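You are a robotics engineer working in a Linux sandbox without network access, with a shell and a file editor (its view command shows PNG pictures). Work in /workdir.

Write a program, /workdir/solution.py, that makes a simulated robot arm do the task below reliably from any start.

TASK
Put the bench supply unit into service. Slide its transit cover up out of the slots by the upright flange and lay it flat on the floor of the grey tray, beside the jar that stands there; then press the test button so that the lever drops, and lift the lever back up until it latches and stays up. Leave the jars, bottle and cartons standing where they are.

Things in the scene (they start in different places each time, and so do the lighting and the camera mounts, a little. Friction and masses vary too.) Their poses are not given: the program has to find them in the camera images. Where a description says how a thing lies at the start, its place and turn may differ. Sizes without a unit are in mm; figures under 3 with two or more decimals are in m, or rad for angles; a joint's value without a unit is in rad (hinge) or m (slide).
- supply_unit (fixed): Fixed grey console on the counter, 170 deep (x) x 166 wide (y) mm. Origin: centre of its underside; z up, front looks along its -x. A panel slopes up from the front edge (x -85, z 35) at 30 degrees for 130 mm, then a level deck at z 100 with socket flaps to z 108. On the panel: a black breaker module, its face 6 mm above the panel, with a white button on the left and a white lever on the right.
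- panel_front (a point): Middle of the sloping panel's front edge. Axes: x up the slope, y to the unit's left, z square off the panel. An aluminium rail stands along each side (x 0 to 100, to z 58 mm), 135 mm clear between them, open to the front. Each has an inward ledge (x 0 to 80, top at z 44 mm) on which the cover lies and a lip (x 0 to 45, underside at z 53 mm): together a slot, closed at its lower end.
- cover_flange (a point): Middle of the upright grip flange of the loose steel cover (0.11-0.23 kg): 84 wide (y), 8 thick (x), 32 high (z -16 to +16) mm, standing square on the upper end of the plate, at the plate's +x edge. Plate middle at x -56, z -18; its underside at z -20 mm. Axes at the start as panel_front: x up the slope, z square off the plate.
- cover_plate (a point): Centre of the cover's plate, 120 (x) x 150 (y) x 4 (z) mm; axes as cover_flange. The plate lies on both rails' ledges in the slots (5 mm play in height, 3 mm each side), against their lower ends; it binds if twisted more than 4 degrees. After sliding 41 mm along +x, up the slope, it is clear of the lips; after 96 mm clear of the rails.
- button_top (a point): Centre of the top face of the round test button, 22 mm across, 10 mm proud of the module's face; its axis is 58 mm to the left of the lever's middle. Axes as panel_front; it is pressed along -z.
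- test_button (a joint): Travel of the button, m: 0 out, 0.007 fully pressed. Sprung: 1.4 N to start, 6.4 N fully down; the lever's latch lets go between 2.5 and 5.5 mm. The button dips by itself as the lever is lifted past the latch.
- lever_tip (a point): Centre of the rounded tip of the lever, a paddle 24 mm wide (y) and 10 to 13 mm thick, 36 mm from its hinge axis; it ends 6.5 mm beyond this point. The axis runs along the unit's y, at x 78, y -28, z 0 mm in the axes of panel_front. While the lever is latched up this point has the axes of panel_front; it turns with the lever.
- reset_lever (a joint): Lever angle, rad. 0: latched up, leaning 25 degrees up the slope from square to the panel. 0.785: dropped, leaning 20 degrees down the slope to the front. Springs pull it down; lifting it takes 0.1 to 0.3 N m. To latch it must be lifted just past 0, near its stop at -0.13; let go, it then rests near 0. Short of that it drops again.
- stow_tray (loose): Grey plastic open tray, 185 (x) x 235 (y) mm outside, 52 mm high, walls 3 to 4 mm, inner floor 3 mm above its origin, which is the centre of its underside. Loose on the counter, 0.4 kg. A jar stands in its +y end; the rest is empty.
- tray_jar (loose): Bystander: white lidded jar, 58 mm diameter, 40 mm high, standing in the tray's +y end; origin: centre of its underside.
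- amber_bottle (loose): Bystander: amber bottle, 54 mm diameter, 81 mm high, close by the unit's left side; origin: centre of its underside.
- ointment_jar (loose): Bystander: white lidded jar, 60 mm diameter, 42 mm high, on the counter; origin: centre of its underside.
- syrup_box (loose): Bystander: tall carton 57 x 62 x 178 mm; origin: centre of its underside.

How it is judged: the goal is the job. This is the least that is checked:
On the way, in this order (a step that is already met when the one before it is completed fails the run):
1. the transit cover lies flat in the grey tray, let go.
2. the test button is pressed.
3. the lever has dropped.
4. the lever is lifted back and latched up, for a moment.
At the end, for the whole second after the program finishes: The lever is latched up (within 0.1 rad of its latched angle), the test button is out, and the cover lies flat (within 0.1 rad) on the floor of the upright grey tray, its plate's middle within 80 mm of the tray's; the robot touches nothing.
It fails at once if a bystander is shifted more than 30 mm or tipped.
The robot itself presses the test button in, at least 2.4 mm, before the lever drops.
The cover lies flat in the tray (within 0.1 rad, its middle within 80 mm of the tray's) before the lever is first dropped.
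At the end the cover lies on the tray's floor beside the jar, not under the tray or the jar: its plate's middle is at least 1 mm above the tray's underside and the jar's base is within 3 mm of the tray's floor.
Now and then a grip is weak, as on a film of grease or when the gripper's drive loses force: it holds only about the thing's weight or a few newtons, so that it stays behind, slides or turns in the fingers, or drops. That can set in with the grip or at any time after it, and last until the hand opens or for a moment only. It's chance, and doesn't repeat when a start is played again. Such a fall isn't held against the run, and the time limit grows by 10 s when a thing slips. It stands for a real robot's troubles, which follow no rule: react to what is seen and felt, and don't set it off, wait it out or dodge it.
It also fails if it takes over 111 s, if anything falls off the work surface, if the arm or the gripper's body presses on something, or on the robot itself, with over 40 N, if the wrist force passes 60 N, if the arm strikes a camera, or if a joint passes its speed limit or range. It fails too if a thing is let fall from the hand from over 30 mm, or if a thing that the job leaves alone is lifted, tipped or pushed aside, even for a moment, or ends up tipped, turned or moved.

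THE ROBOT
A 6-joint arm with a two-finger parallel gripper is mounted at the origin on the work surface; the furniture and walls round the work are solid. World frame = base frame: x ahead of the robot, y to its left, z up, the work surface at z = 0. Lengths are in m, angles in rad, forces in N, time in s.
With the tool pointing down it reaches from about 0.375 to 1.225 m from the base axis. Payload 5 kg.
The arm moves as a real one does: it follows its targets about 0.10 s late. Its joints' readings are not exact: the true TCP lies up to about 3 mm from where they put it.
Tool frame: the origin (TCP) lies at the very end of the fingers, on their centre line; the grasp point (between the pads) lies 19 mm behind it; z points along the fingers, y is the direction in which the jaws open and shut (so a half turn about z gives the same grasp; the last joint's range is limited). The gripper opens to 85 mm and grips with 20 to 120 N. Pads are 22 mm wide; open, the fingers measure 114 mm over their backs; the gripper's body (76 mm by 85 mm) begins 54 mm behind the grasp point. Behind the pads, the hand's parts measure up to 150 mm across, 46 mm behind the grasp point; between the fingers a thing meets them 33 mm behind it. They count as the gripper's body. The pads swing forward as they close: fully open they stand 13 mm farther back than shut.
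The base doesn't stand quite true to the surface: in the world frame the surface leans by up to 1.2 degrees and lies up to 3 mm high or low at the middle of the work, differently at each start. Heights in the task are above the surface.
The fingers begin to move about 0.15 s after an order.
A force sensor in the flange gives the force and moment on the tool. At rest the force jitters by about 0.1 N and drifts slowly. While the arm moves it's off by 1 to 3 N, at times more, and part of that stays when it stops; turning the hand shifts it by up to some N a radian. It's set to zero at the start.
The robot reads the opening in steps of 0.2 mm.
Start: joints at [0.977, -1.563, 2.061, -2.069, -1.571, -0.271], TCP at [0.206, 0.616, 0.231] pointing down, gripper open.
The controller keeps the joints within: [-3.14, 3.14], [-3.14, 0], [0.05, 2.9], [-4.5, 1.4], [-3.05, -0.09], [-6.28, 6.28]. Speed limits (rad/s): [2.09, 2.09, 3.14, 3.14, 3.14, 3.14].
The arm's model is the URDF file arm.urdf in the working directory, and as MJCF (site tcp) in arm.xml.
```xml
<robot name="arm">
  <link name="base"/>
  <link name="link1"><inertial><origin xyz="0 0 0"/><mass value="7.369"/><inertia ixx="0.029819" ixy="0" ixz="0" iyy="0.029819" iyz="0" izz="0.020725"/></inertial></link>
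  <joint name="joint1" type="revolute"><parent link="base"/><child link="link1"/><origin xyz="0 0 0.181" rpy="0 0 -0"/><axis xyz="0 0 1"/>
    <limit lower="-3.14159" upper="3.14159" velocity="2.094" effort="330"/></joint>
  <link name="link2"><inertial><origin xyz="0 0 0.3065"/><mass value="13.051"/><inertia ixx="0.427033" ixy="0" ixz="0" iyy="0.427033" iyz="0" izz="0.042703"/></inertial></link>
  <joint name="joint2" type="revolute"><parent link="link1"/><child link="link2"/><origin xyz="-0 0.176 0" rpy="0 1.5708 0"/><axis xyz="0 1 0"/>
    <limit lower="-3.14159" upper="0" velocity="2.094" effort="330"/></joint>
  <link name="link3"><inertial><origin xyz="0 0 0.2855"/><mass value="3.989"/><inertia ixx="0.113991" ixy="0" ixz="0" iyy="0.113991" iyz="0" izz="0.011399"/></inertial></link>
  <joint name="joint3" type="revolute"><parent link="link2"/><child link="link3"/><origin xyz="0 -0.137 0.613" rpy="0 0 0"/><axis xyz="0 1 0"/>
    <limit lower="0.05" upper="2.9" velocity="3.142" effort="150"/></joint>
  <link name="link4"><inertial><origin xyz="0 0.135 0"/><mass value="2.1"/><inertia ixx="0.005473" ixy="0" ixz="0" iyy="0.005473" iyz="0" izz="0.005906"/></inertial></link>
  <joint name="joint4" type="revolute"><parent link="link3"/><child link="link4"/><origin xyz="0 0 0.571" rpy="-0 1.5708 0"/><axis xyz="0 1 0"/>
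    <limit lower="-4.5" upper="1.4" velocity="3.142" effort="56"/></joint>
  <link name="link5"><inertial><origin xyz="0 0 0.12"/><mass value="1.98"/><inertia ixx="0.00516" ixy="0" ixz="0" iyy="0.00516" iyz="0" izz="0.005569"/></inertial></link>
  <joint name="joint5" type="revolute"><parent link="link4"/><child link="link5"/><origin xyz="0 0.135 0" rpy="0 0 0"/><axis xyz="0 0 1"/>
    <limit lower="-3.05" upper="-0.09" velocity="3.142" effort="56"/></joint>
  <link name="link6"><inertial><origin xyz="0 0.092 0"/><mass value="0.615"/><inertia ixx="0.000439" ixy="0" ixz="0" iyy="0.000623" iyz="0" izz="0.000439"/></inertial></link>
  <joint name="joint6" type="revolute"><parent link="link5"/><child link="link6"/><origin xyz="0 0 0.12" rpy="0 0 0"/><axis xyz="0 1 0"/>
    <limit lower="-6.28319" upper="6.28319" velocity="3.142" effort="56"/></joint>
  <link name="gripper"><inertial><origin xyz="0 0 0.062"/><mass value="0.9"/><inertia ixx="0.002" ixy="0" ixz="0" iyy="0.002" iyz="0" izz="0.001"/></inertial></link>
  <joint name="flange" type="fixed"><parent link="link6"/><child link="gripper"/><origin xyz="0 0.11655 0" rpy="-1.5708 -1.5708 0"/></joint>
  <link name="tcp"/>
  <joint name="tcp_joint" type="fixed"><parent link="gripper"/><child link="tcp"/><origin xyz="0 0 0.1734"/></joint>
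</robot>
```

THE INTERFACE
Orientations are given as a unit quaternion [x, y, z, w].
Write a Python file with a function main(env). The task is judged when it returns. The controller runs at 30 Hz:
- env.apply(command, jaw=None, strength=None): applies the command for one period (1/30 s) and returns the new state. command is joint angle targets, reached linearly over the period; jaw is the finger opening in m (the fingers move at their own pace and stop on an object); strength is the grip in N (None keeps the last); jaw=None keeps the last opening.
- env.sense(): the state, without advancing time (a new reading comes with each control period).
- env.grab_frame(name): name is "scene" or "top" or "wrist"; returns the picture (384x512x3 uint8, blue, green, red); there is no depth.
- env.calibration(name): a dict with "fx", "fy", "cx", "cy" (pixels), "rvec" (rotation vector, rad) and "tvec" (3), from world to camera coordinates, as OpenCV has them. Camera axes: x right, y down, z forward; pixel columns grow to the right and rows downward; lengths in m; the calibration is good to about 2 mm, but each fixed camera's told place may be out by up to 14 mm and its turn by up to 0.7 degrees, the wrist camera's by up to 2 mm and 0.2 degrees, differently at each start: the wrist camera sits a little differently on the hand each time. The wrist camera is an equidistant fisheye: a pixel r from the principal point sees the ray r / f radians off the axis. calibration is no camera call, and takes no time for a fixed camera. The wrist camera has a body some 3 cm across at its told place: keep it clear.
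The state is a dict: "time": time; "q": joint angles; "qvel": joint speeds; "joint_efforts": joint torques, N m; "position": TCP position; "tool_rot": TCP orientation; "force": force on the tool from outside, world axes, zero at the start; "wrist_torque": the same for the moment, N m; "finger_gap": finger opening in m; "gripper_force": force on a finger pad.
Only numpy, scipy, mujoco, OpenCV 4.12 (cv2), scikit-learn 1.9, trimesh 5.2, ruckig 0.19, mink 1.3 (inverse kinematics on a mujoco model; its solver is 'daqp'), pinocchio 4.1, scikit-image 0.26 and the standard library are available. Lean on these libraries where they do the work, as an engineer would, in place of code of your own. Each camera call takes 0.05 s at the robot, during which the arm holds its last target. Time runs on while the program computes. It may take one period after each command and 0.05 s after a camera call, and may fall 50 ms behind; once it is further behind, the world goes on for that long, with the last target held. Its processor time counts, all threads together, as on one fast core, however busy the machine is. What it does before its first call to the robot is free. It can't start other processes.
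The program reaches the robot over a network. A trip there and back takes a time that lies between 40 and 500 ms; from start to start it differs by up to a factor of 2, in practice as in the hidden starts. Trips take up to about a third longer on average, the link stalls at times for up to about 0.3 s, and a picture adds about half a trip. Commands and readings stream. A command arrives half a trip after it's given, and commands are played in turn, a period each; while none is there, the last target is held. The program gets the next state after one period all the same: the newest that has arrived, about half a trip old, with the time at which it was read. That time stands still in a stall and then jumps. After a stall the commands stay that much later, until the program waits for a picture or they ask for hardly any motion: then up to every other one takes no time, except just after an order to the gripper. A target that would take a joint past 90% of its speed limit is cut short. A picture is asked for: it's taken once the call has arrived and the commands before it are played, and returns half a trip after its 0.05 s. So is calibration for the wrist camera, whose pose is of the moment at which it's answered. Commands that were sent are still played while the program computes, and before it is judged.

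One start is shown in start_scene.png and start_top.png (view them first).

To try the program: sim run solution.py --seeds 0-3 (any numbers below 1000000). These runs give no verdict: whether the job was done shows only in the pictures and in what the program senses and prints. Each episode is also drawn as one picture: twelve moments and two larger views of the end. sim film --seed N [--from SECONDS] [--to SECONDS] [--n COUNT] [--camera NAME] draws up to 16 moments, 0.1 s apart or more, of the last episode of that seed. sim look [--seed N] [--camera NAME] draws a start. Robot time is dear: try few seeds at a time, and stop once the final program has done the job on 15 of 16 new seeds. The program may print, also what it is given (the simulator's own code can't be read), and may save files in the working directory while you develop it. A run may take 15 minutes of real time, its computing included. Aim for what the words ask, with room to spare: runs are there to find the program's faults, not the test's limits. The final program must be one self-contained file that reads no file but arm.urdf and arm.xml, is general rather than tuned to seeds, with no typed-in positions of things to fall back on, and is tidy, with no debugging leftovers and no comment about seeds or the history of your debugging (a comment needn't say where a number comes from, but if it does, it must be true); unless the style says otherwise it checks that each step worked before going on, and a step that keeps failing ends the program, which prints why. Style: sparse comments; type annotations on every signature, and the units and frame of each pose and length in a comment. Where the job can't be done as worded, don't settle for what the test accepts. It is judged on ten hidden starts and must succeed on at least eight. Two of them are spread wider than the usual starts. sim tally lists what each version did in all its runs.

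View /workdir/start_scene.png

View /workdir/start_top.png

```bash
cd /workdir; ls -la; cat arm.xml; sim --help; nproc
```

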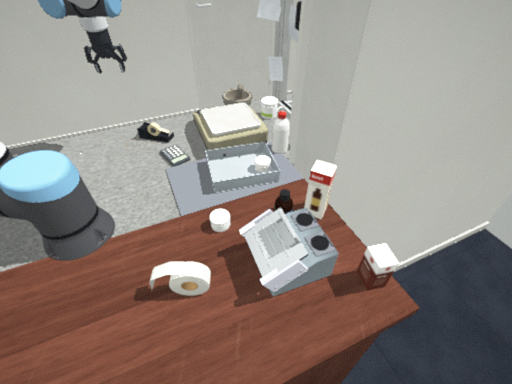

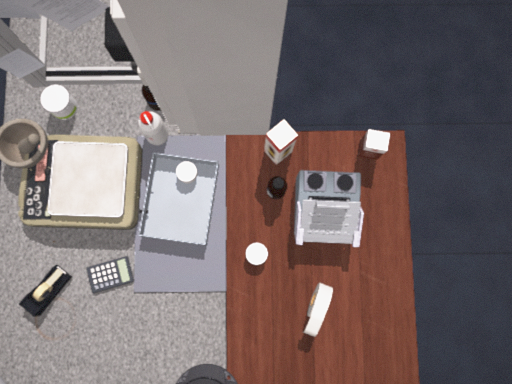

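```text
total 636
drwxr-xr-x  3 agent agent   4096 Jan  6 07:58 .
drwxr-xr-x 23 root  root    4096 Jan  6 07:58 ..
-rw-r--r--  1 agent agent   2861 Jan  1  1970 arm.urdf
-rw-r--r--  1 agent agent   1916 Jan  1  1970 arm.xml
drwxr-xr-x  2 agent agent   4096 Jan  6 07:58 pics
-rw-r--r--  1 agent agent 304139 Jan  1  1970 start_scene.png
-rw-r--r--  1 agent agent 323050 Jan  1  1970 start_top.png
<mujoco model="arm">
  <compiler angle="radian" eulerseq="XYZ"/>
  <worldbody>
    <body name="link1" pos="0 0 0.181" euler="0 0 -0">
      <joint name="joint1" axis="0 0 1" range="-3.14159 3.14159" armature="7.38"/>
      <inertial pos="0 0 0" mass="7.369" fullinertia="0.029819 0.029819 0.020725 0 0 0"/>
      <body name="link2" pos="-0 0.176 0" euler="0 1.5708 0">
        <joint name="joint2" axis="0 1 0" range="-3.14159 0" armature="7.38"/>
        <inertial pos="0 0 0.3065" mass="13.051" fullinertia="0.427033 0.427033 0.042703 0 0 0"/>
        <body name="link3" pos="0 -0.137 0.613" euler="0 0 0">
          <joint name="joint3" axis="0 1 0" range="0.05 2.9" armature="2.77"/>
          <inertial pos="0 0 0.2855" mass="3.989" fullinertia="0.113991 0.113991 0.011399 0 0 0"/>
          <body name="link4" pos="0 0 0.571" euler="-0 1.5708 0">
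            <joint name="joint4" axis="0 1 0" range="-4.5 1.4" armature="0.847"/>
            <inertial pos="0 0.135 0" mass="2.1" fullinertia="0.005473 0.005473 0.005906 0 0 0"/>
            <body name="link5" pos="0 0.135 0" euler="0 0 0">
              <joint name="joint5" axis="0 0 1" range="-3.05 -0.09" armature="0.839"/>
              <inertial pos="0 0 0.12" mass="1.98" fullinertia="0.00516 0.00516 0.005569 0 0 0"/>
              <body name="link6" pos="0 0 0.12" euler="0 0 0">
                <joint name="joint6" axis="0 1 0" range="-6.28319 6.28319" armature="0.833"/>
                <inertial pos="0 0.092 0" mass="0.615" fullinertia="0.000439 0.000623 0.000439 0 0 0"/>
                <body name="gripper" pos="0 0.11655 0" euler="-1.5708 -1.5708 0">
                  <inertial pos="0 0 0.062" mass="0.9" diaginertia="0.002 0.002 0.001"/>
                  <site name="tcp" pos="0 0 0.1734"/>
                </body>
              </body>
            </body>
          </body>
        </body>
      </body>
    </body>
  </worldbody>
</mujoco>usage: sim [-h] {run,look,film,tally} ...

positional arguments:
  {run,look,film,tally}

options:
  -h, --help            show this help message and exit
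4
```

```bash
cd /workdir; for c in run look film tally; do sim $c --help; done; for s in 0 1 2 3 4 5 6 7; do sim look --seed $s; done; ls pics
```

```text
usage: sim run [-h] [--seeds SEEDS] [--film] program

positional arguments:
  program

options:
  -h, --help     show this help message and exit
  --seeds SEEDS
  --film
usage: sim look [-h] [--seed SEED] [--camera CAMERA]

options:
  -h, --help       show this help message and exit
  --seed SEED
  --camera CAMERA
usage: sim film [-h] [--seed SEED] [--from START] [--to STOP] [--n N]
                [--camera CAMERA]

options:
  -h, --help       show this help message and exit
  --seed SEED
  --from START
  --to STOP
  --n N
  --camera CAMERA
usage: sim tally [-h] [program]

positional arguments:
  program

options:
  -h, --help  show this help message and exit
picture: /workdir/pics/look_1.png
picture: /workdir/pics/look_2.png
picture: /workdir/pics/look_3.png
picture: /workdir/pics/look_4.png
picture: /workdir/pics/look_5.png
picture: /workdir/pics/look_6.png
picture: /workdir/pics/look_7.png
picture: /workdir/pics/look_8.png
look_1.png
look_2.png
look_3.png
look_4.png
look_5.png
look_6.png
look_7.png
look_8.png
```

```bash
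cd /workdir; python -c "
import cv2
for i in range(1,9): print(cv2.imread(f'pics/look_{i}.png').shape)"
```

View /workdir/pics/look_2.png

```text
(384, 512, 3)
(384, 512, 3)
(384, 512, 3)
(384, 512, 3)
(384, 512, 3)
(384, 512, 3)
(384, 512, 3)
(384, 512, 3)
```

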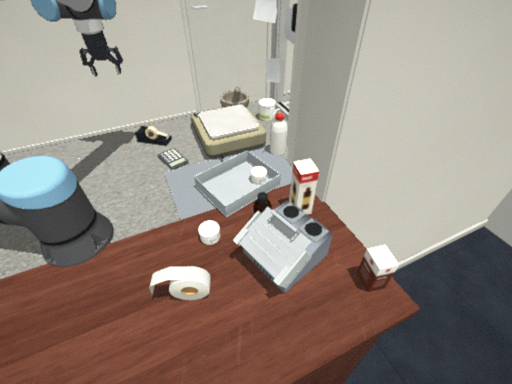

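```bash
cd /workdir; mkdir -p d; for s in 0 1 2 3 4 5 6 7 8 9 10 11; do f=$(sim look --seed $s --camera top | awk '{print $2}'); cp $f d/look_top_$s.png; done; python -c "
import cv2,numpy as np
im=[cv2.imread(f'd/look_top_{i}.png')[60:340,100:460] for i in range(12)]
cv2.imwrite('d/m.png',np.vstack([np.hstack(im[i:i+4]) for i in (0,4,8)]))"; sim look --seed 0 --camera wrist
```

View /workdir/d/m.png

```text
picture: /workdir/pics/look_21.png
```

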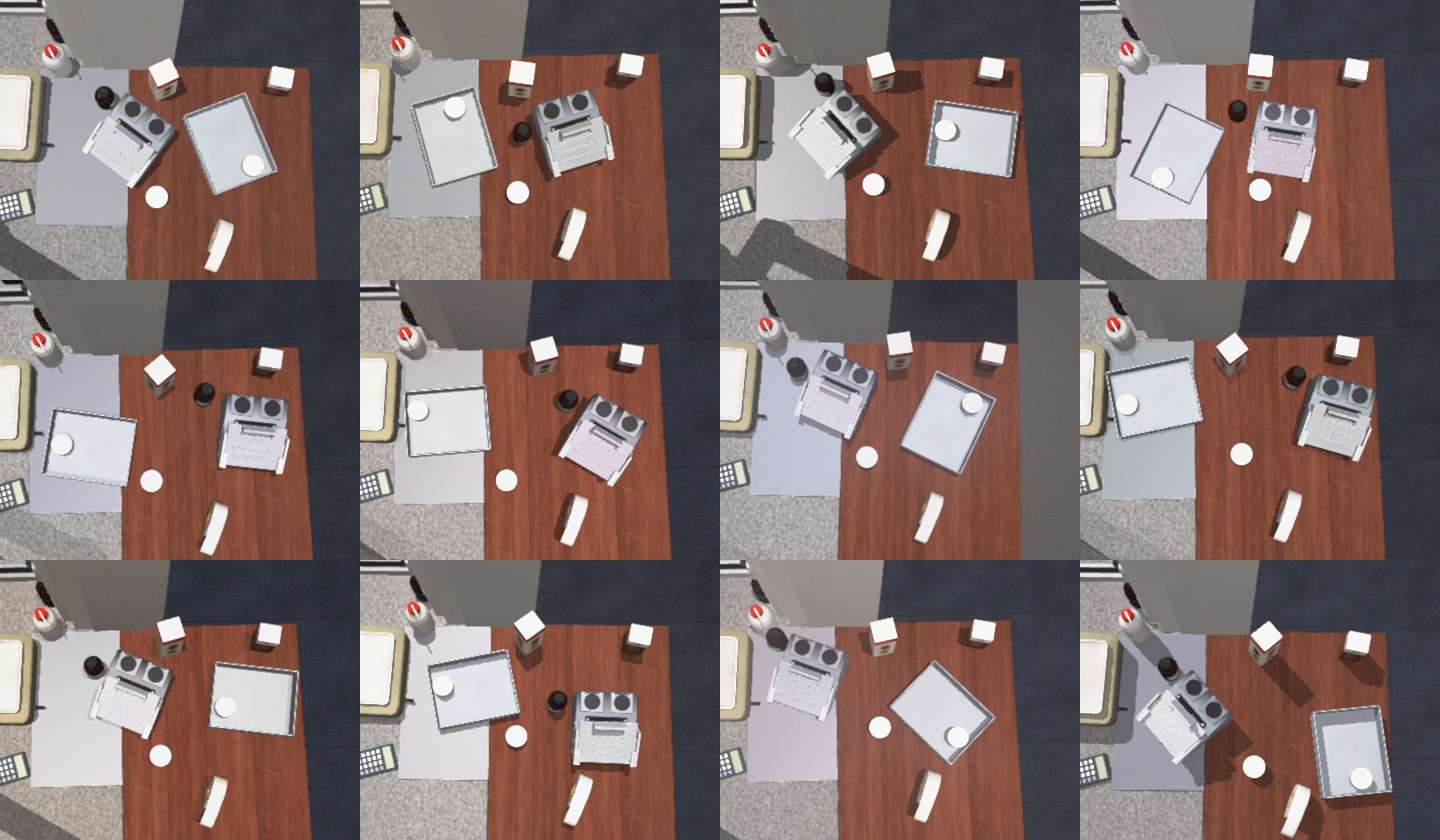

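```bash
cd /workdir; cat > p0.py <<'E'
import numpy as np, cv2, pickle
from scipy.spatial.transform import Rotation as R
def main(env):
    s=env.sense(); print(s)
    for n in ('scene','top','wrist'):
        c=env.calibration(n); print(n,c)
        Rm=R.from_rotvec(np.ravel(c['rvec'])).as_matrix(); p=-Rm.T@np.ravel(c['tvec']); print(p,Rm.T)
        t=env.sense()['time']; im=env.grab_frame(n); print(t, env.sense()['time'])
        cv2.imwrite(f'd/p0_{n}.png',im)
    Rt=R.from_quat(s['tool_rot']).as_matrix()
    print('cam in tool',Rt.T@(p-s['position']),Rt.T@Rm.T,Rt)
    for i in range(10): print(env.apply(s['q'])['time'])
E
sim run p0.py --seeds 0
```

View /workdir/pics/look_21.png

```text
seed 0: ran (4.23 s)
  peaks (forces smoothed over 0.04 s; joint_speed as a share of its limit): {'wrist_N': 0.02, 'joint_speed': 0.0}
  printed:
    {'time': 0.0, 'q': array([ 0.97699827, -1.56330075,  2.06120312, -2.0687993 , -1.57079956,
           -0.27100469]), 'qvel': array([ 0.00151922, -0.00093373, -0.0029676 , -0.00150261, -0.00256206,
           -0.00038824]), 'joint_efforts': array([ 3.44658322e-02, -4.28971794e+01, -4.12285358e+01, -4.12989051e+00,
           -1.64197765e-02,  1.37004831e-02]), 'position': array([0.20620693, 0.61644295, 0.23134459]), 'tool_rot': array([ 8.11546946e-01,  5.84287217e-01,  4.77570868e-05, -1.58745900e-05]), 'force': array([0., 0., 0.]), 'wrist_torque': array([-2.95309417e-05, -4.15509784e-04,  2.51346190e-04]), 'gripper_force': 0.0, 'finger_gap': 0.08547}
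    scene {'fx': 284.0660821113907, 'fy': 284.0660821113907, 'cx': 256.8054492918264, 'cy': 185.1770654186601, 'rvec': array([ 2.25170254, -0.51056202,  0.18026644]), 'tvec': array([-0.50299524,  0.15423236,  0.88132611])}
    [ 0.24877001 -0.72216874  0.68564812] [[ 0.90827536 -0.30247485  0.28904124]
     [-0.41690232 -0.59648112  0.68585912]
     [-0.03504749 -0.7434509  -0.66787157]]
    0.0 0.4333
    top {'fx': 498.6209544609686, 'fy': 498.6209544609686, 'cx': 249.03678574967182, 'cy': 200.22727363315772, 'rvec': array([ 2.14695806, -2.1548531 ,  0.12736987]), 'tvec': array([-0.11337837,  0.53430076,  1.37163909])}
    [ 0.35475009 -0.1283682   1.42737512] [[-0.00304723 -0.99183763  0.12747087]
     [-0.99994793  0.00426377  0.00927183]
     [-0.00973966 -0.12743597 -0.99179898]]
    0.4333 1.1167
    wrist {'fx': 297.3186396354542, 'fy': 297.3186396354542, 'cx': 254.76167526878726, 'cy': 188.48576583221075, 'rvec': array([-2.8255596 ,  0.45963994,  0.06796152]), 'tvec': array([0.00659026, 0.58783005, 0.55993067])}
    [0.22295055 0.68511616 0.37419092] [[ 0.94835387 -0.30417832 -0.09000274]
     [-0.31720881 -0.91104163 -0.26340409]
     [-0.00187443  0.27834995 -0.9604779 ]]
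    1.5333 2.2083
    cam in tool [ 0.07045153 -0.00590114 -0.14283973] [[ 7.75224798e-06 -9.60452836e-01 -2.78442721e-01]
     [ 9.99998186e-01  5.37731211e-04 -1.82699419e-03]
     [ 1.90446909e-03 -2.78442202e-01  9.60451099e-01]] [[ 3.17216892e-01  9.48353014e-01  5.89635958e-05]
     [ 9.48353011e-01 -3.17216896e-01  8.15736607e-05]
     [ 9.60648759e-05  3.00417605e-05 -9.99999995e-01]]
    2.2417
    2.2917
    2.325
    2.3583
    2.3917
    2.4083
    2.4167
    2.45
    2.4833
    2.5167
seed 0 drawn, picture: /workdir/pics/film_1_0.png
1 run
```

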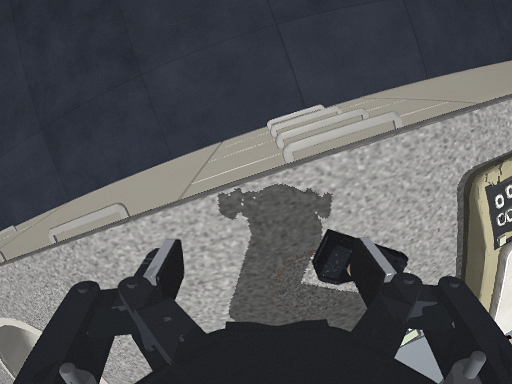

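```bash
cd /workdir; cat > d/rect.py <<'E'
import cv2,numpy as np
K=np.array([[498.62,0,249.04],[0,498.62,200.23],[0,0,1]]);r=np.array([ 2.14695806, -2.1548531 ,  0.12736987]);t=np.array([-0.11337837,  0.53430076,  1.37163909])
xs=np.arange(1.1,0.1,-0.001);ys=np.arange(0.6,-0.7,-0.001)
X,Y=np.meshgrid(xs,ys,indexing='ij');P=np.stack([X,Y,0*X],-1).reshape(-1,3)
uv=cv2.projectPoints(P,r,t,K,None)[0].reshape(*X.shape,2).astype('f4')
o=cv2.remap(cv2.imread('d/p0_top.png'),uv[...,0],uv[...,1],cv2.INTER_CUBIC)
for i in range(0,1000,100): cv2.line(o,(0,i),(1300,i),(0,255,0));cv2.putText(o,f'{1.1-i/1000:.1f}',(0,i+12),0,.5,(0,255,255))
for i in range(0,1300,100): cv2.line(o,(i,0),(i,1000),(0,255,0));cv2.putText(o,f'{.6-i/1000:.1f}',(i,990),0,.5,(0,255,255))
cv2.imwrite('d/m.png',o)
E
python d/rect.py
```

View /workdir/d/m.png

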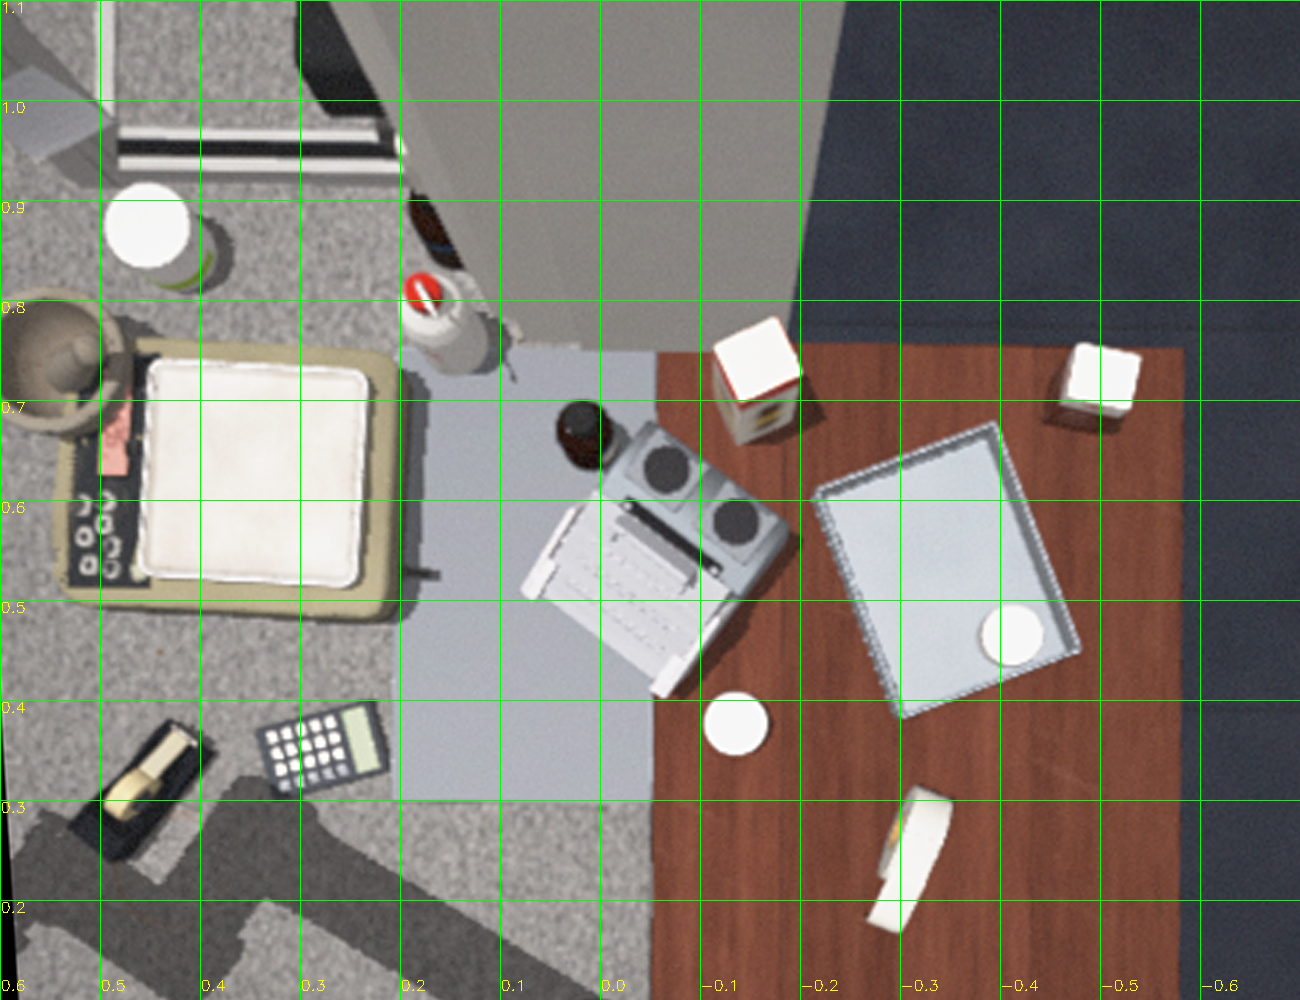

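```bash
cd /workdir; cat > base.py <<'E'
import numpy as np, cv2, mujoco, mink, pickle
from scipy.spatial.transform import Rotation as Rot
from ruckig import Ruckig, InputParameter, Trajectory
DT=1/30
def pose(p=(0,0,0),R=None):
    T=np.eye(4);T[:3,3]=p
    if R is not None:T[:3,:3]=R
    return T
def rot(a,x): return Rot.from_euler(a,x).as_matrix()
inv=np.linalg.inv
PANEL=pose((-.085,0,.035),rot('y',-np.pi/6))
def down(yaw): return rot('z',yaw)@np.diag([1.,-1,-1])
class Arm:
    def __init__(s,env):
        s.m=mujoco.MjModel.from_xml_path('arm.xml');s.c=mink.Configuration(s.m)
        s.task=mink.FrameTask('tcp','site',1.,1.);s.env=env;s.s=env.sense();s.q=s.s['q'].copy();s.log=[];s.pics=[]
    def fk(s,q):
        s.c.update(q);return s.c.get_transform_frame_to_world('tcp','site').as_matrix()
    def ik(s,T,q):
        s.c.update(q);s.task.set_target(mink.SE3.from_matrix(T))
        for _ in range(50):
            if np.abs(s.task.compute_error(s.c)).max()<1e-6:break
            s.c.integrate_inplace(mink.solve_ik(s.c,[s.task],1.,'daqp',1e-6),1.)
        return s.c.q.copy()
    def step(s,q,jaw=None,st=None):
        s.q=q;s.s=s.env.apply(q,jaw,st);s.log.append((q,s.s))
    def hold(s,t,jaw=None,st=None):
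        for _ in range(round(t/DT)): s.step(s.q,jaw,st);jaw=st=None
    def move(s,T,v=.3,w=1.,guard=None):
        A=s.fk(s.q);d=T[:3,3]-A[:3,3];r=Rot.from_matrix(T[:3,:3]@A[:3,:3].T).as_rotvec()
        L=max(np.linalg.norm(d)/v,np.linalg.norm(r)/w,1e-3)
        i=InputParameter(1);i.target_position=[L];i.max_velocity=[1];i.max_acceleration=[3];i.max_jerk=[20];tr=Trajectory(1);Ruckig(1).calculate(i,tr)
        for t in np.arange(DT,tr.duration+DT,DT):
            u=tr.at_time(min(t,tr.duration))[0][0]/L
            s.step(s.ik(pose(A[:3,3]+u*d,Rot.from_rotvec(u*r).as_matrix()@A[:3,:3]),s.q))
            if guard and guard(s.s): return True
    def pic(s,name='wrist',cal=True):
        s.hold(.3);im=s.env.grab_frame(name);st=s.env.sense();c=s.env.calibration(name)
        C=inv(pose(np.ravel(c['tvec']),Rot.from_rotvec(np.ravel(c['rvec'])).as_matrix()))
        s.pics.append(dict(name=name,im=im,c=c,C=C,T=s.fk(st['q']),s=st))
        if name=='wrist':
            H=inv(s.fk(st['q']))@C;print(round(st['time'],2),H[:3,3].round(5),Rot.from_matrix(H[:3,:3]).as_rotvec().round(5),st['q'].round(2),(s.fk(st['q'])-s.fk(s.q))[:3,3].round(5),st['force'].round(1))
E
cat base.py > p1.py; cat >> p1.py <<'E'
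def main(env):
    a=Arm(env);a.pic('top');a.pic('scene');a.pic()
    T=a.fk(a.q);a.move(pose(T[:3,3]+[0,0,.15],T[:3,:3]))
    U=pose((.535,-.065,0),rot('z',np.radians(-35)));P=U@PANEL
    a.move(pose((.45,.2,.38),down(.6)))
    a.move(pose((.5,-.1,.3),down(0)));a.pic()
    a.move(U@pose((-.03,0,.22),down(0)));a.pic()
    a.move(P@pose((.03,0,.16),down(0)));a.pic()
    a.move(P@pose((.09,0,.16),down(np.pi/2)));a.pic()
    a.move(P@pose((.12,0,.11),down(np.pi/2)));a.pic()
    a.move(U@pose((-.0,0,.22),down(np.pi/2)));a.pic()
    a.move(U@pose((-.0,0,.22),down(0)))
    a.move(U@pose((-.0,0,.22),down(-np.pi/2)));a.pic()
    a.move(P@pose((.09,0,.16),down(-np.pi/2)));a.pic()
    a.move(P@pose((.12,0,.11),down(-np.pi/2)));a.pic()
    a.move(U@pose((-.0,0,.25),down(-np.pi/2)))
    a.move(pose((.52,-.34,.22),down(-1.2)));a.pic()
    a.move(pose((.52,-.34,.15),down(0.3)));a.pic()
    pickle.dump((a.pics,a.log),open('d/p1.pkl','wb'))
E
sim run p1.py --seeds 0; python -c "
import pickle,cv2,numpy as np
p=pickle.load(open('d/p1.pkl','rb'))[0]
im=[x['im'] for x in p[2:]]
cv2.imwrite('d/m.png',np.vstack([np.hstack(im[i:i+3]) for i in (0,3,6,9)]))"
```

View /workdir/d/m.png

```text
seed 0: ran (40.3 s)
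  peaks (forces smoothed over 0.04 s; joint_speed as a share of its limit): {'wrist_N': 3.04, 'joint_speed': 0.48}
  printed:
    2.59 [ 0.07045 -0.0059  -0.14284] [-0.21999 -0.22296  1.55915] [ 0.98 -1.56  2.06 -2.07 -1.57 -0.27] [ 0. -0.  0.] [ 0.1  0.1 -0.2]
    8.71 [ 0.07045 -0.0059  -0.14284] [-0.21999 -0.22295  1.55915] [-0.55 -1.88  2.19 -1.88 -1.57 -0.55] [-0. -0. -0.] [ 4.2 -5.   0.3]
    11.13 [ 0.07045 -0.0059  -0.14284] [-0.21998 -0.22296  1.55915] [-0.44 -1.81  2.29 -2.06 -1.57  0.17] [-0.  0. -0.] [ 4.  -8.7  0.2]
    13.49 [ 0.07045 -0.0059  -0.14284] [-0.21999 -0.22296  1.55916] [-0.27 -2.09  2.71 -2.69 -1.74  0.3 ] [0. 0. 0.] [ 3.5 -8.2  3. ]
    16.9 [ 0.07045 -0.0059  -0.14284] [-0.21999 -0.22296  1.55915] [-0.32 -2.03  2.62 -2.67 -1.71 -1.32] [-0. -0. -0.] [ 1.9 -0.1 -0.9]
    18.95 [ 0.07045 -0.0059  -0.14284] [-0.22    -0.22295  1.55915] [-0.36 -1.87  2.61 -2.82 -1.69 -1.36] [ 0. -0. -0.] [ 1.8 -0.5 -0.2]
    21.27 [ 0.07045 -0.0059  -0.14284] [-0.22    -0.22296  1.55915] [-0.45 -1.75  2.25 -2.07 -1.57 -1.41] [ 0.  0. -0.] [ 1.1 -0.2 -0.1]
    26.82 [ 0.07045 -0.0059  -0.14284] [-0.21999 -0.22297  1.55915] [-0.45 -1.75  2.25 -2.07 -1.57  1.73] [0. 0. 0.] [ -4.4 -11.4  -0.2]
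    29.36 [ 0.07045 -0.0059  -0.14284] [-0.21998 -0.22298  1.55915] [-0.32 -2.03  2.62 -2.67 -1.71  1.82] [-0.  0. -0.] [ -3.8 -11.5   0.2]
    31.37 [ 0.07045 -0.0059  -0.14284] [-0.22    -0.223    1.55915] [-0.36 -1.87  2.61 -2.82 -1.69  1.79] [-0.e+00 -1.e-05 -1.e-05] [ -3.8 -11.2   0.3]
    35.1 [ 0.07045 -0.0059  -0.14284] [-0.21998 -0.22296  1.55914] [-0.86 -1.6   2.12 -2.09 -1.57  0.34] [-0. -0. -0.] [  1.9 -10.9  -0.1]
    38.38 [ 0.07045 -0.0059  -0.14284] [-0.21999 -0.22296  1.55915] [-0.86 -1.53  2.19 -2.24 -1.57 -1.16] [-0.  0. -0.] [ 4.1 -3.1 -0.5]
seed 0 drawn, picture: /workdir/pics/film_2_0.png
1 run
```

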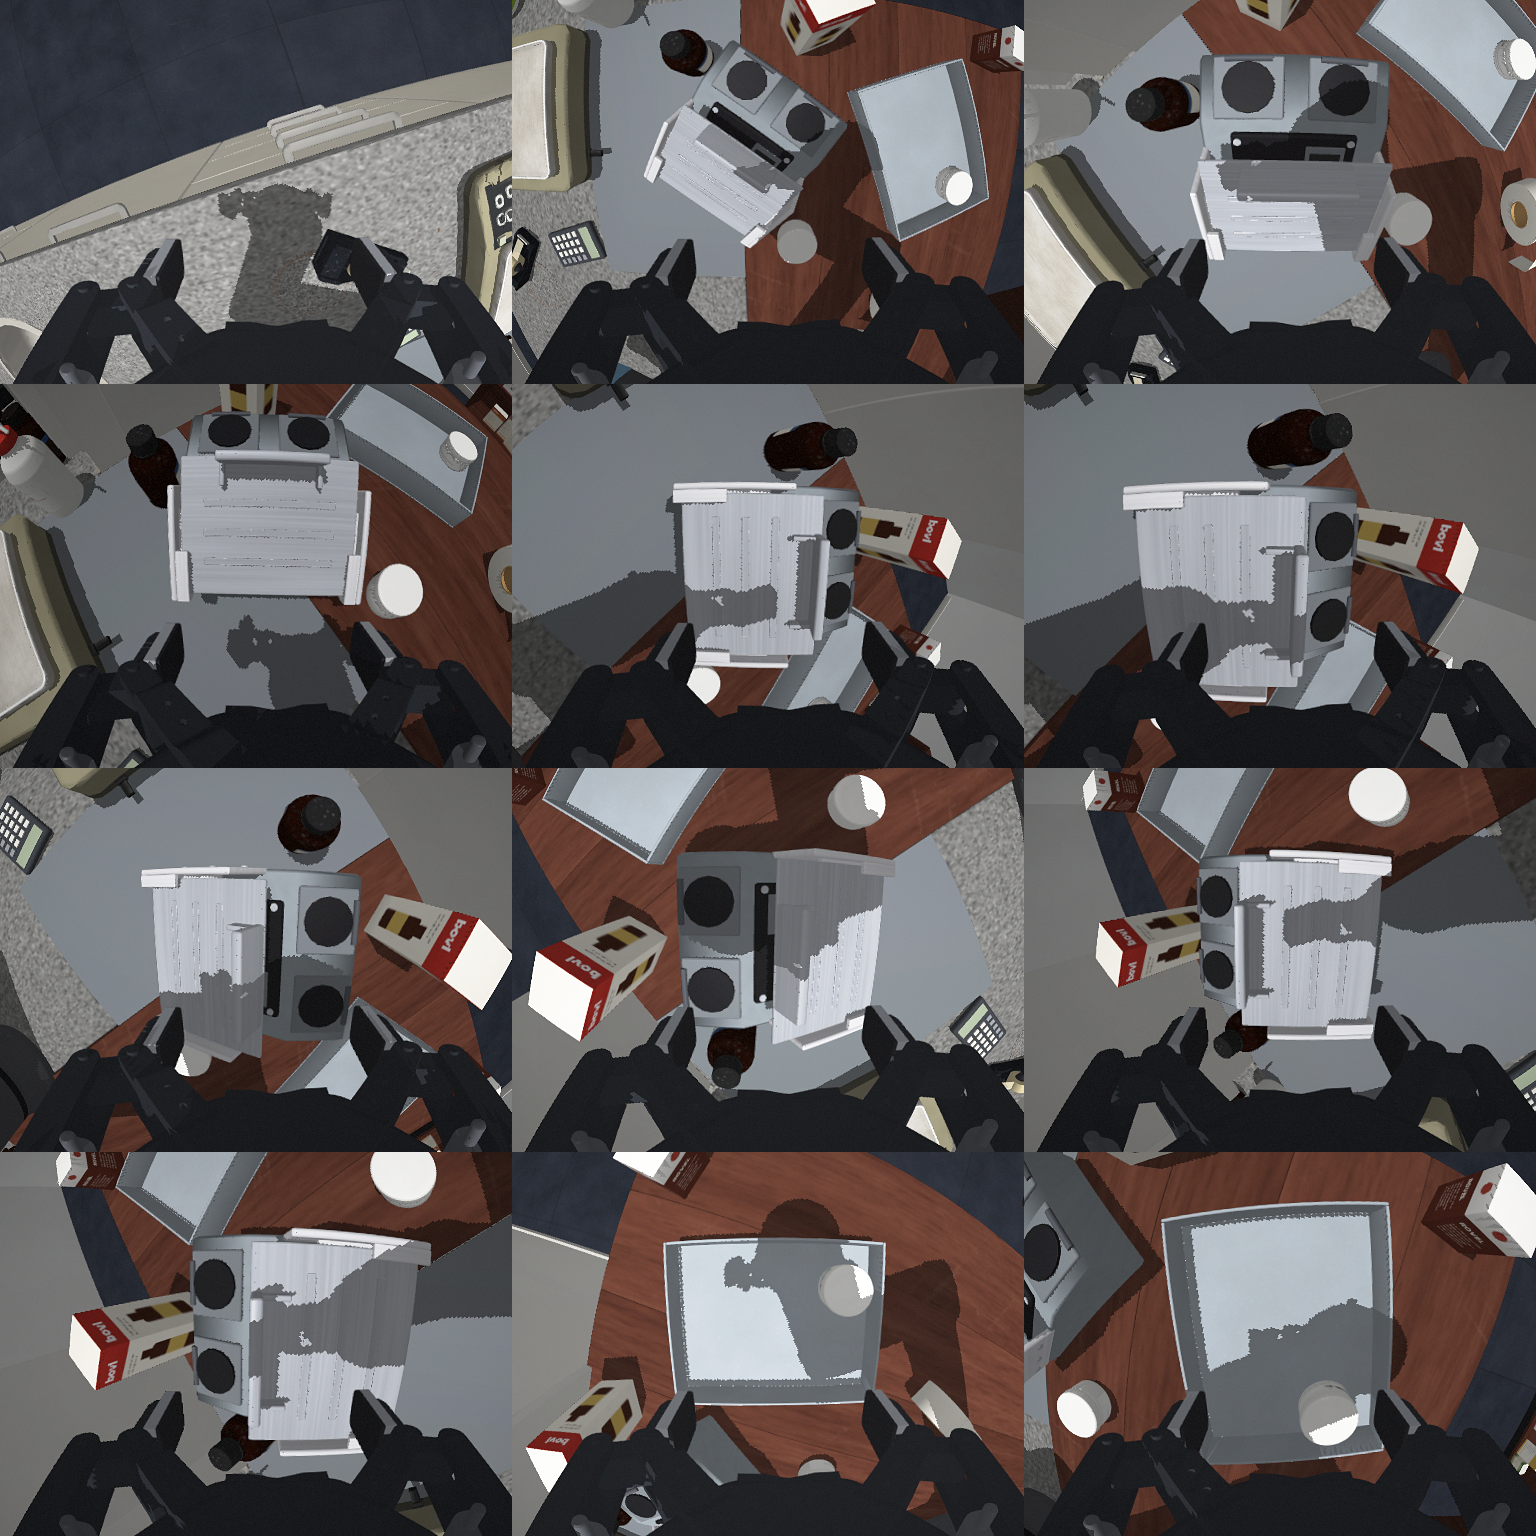

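```bash
cd /workdir; python -c "
import pickle,cv2,numpy as np
p=pickle.load(open('d/p1.pkl','rb'))[0]
im=[x['im'] for x in p[2:]]
z=lambda i,x,y:cv2.resize(im[i][y:y+260,x:x+260],None,fx=3,fy=3,interpolation=cv2.INTER_CUBIC)
cv2.imwrite('d/m.png',np.vstack([np.hstack([z(2,140,30),z(3,140,0)]),np.hstack([z(5,90,70),z(6,120,60)])]))"
```

View /workdir/d/m.png

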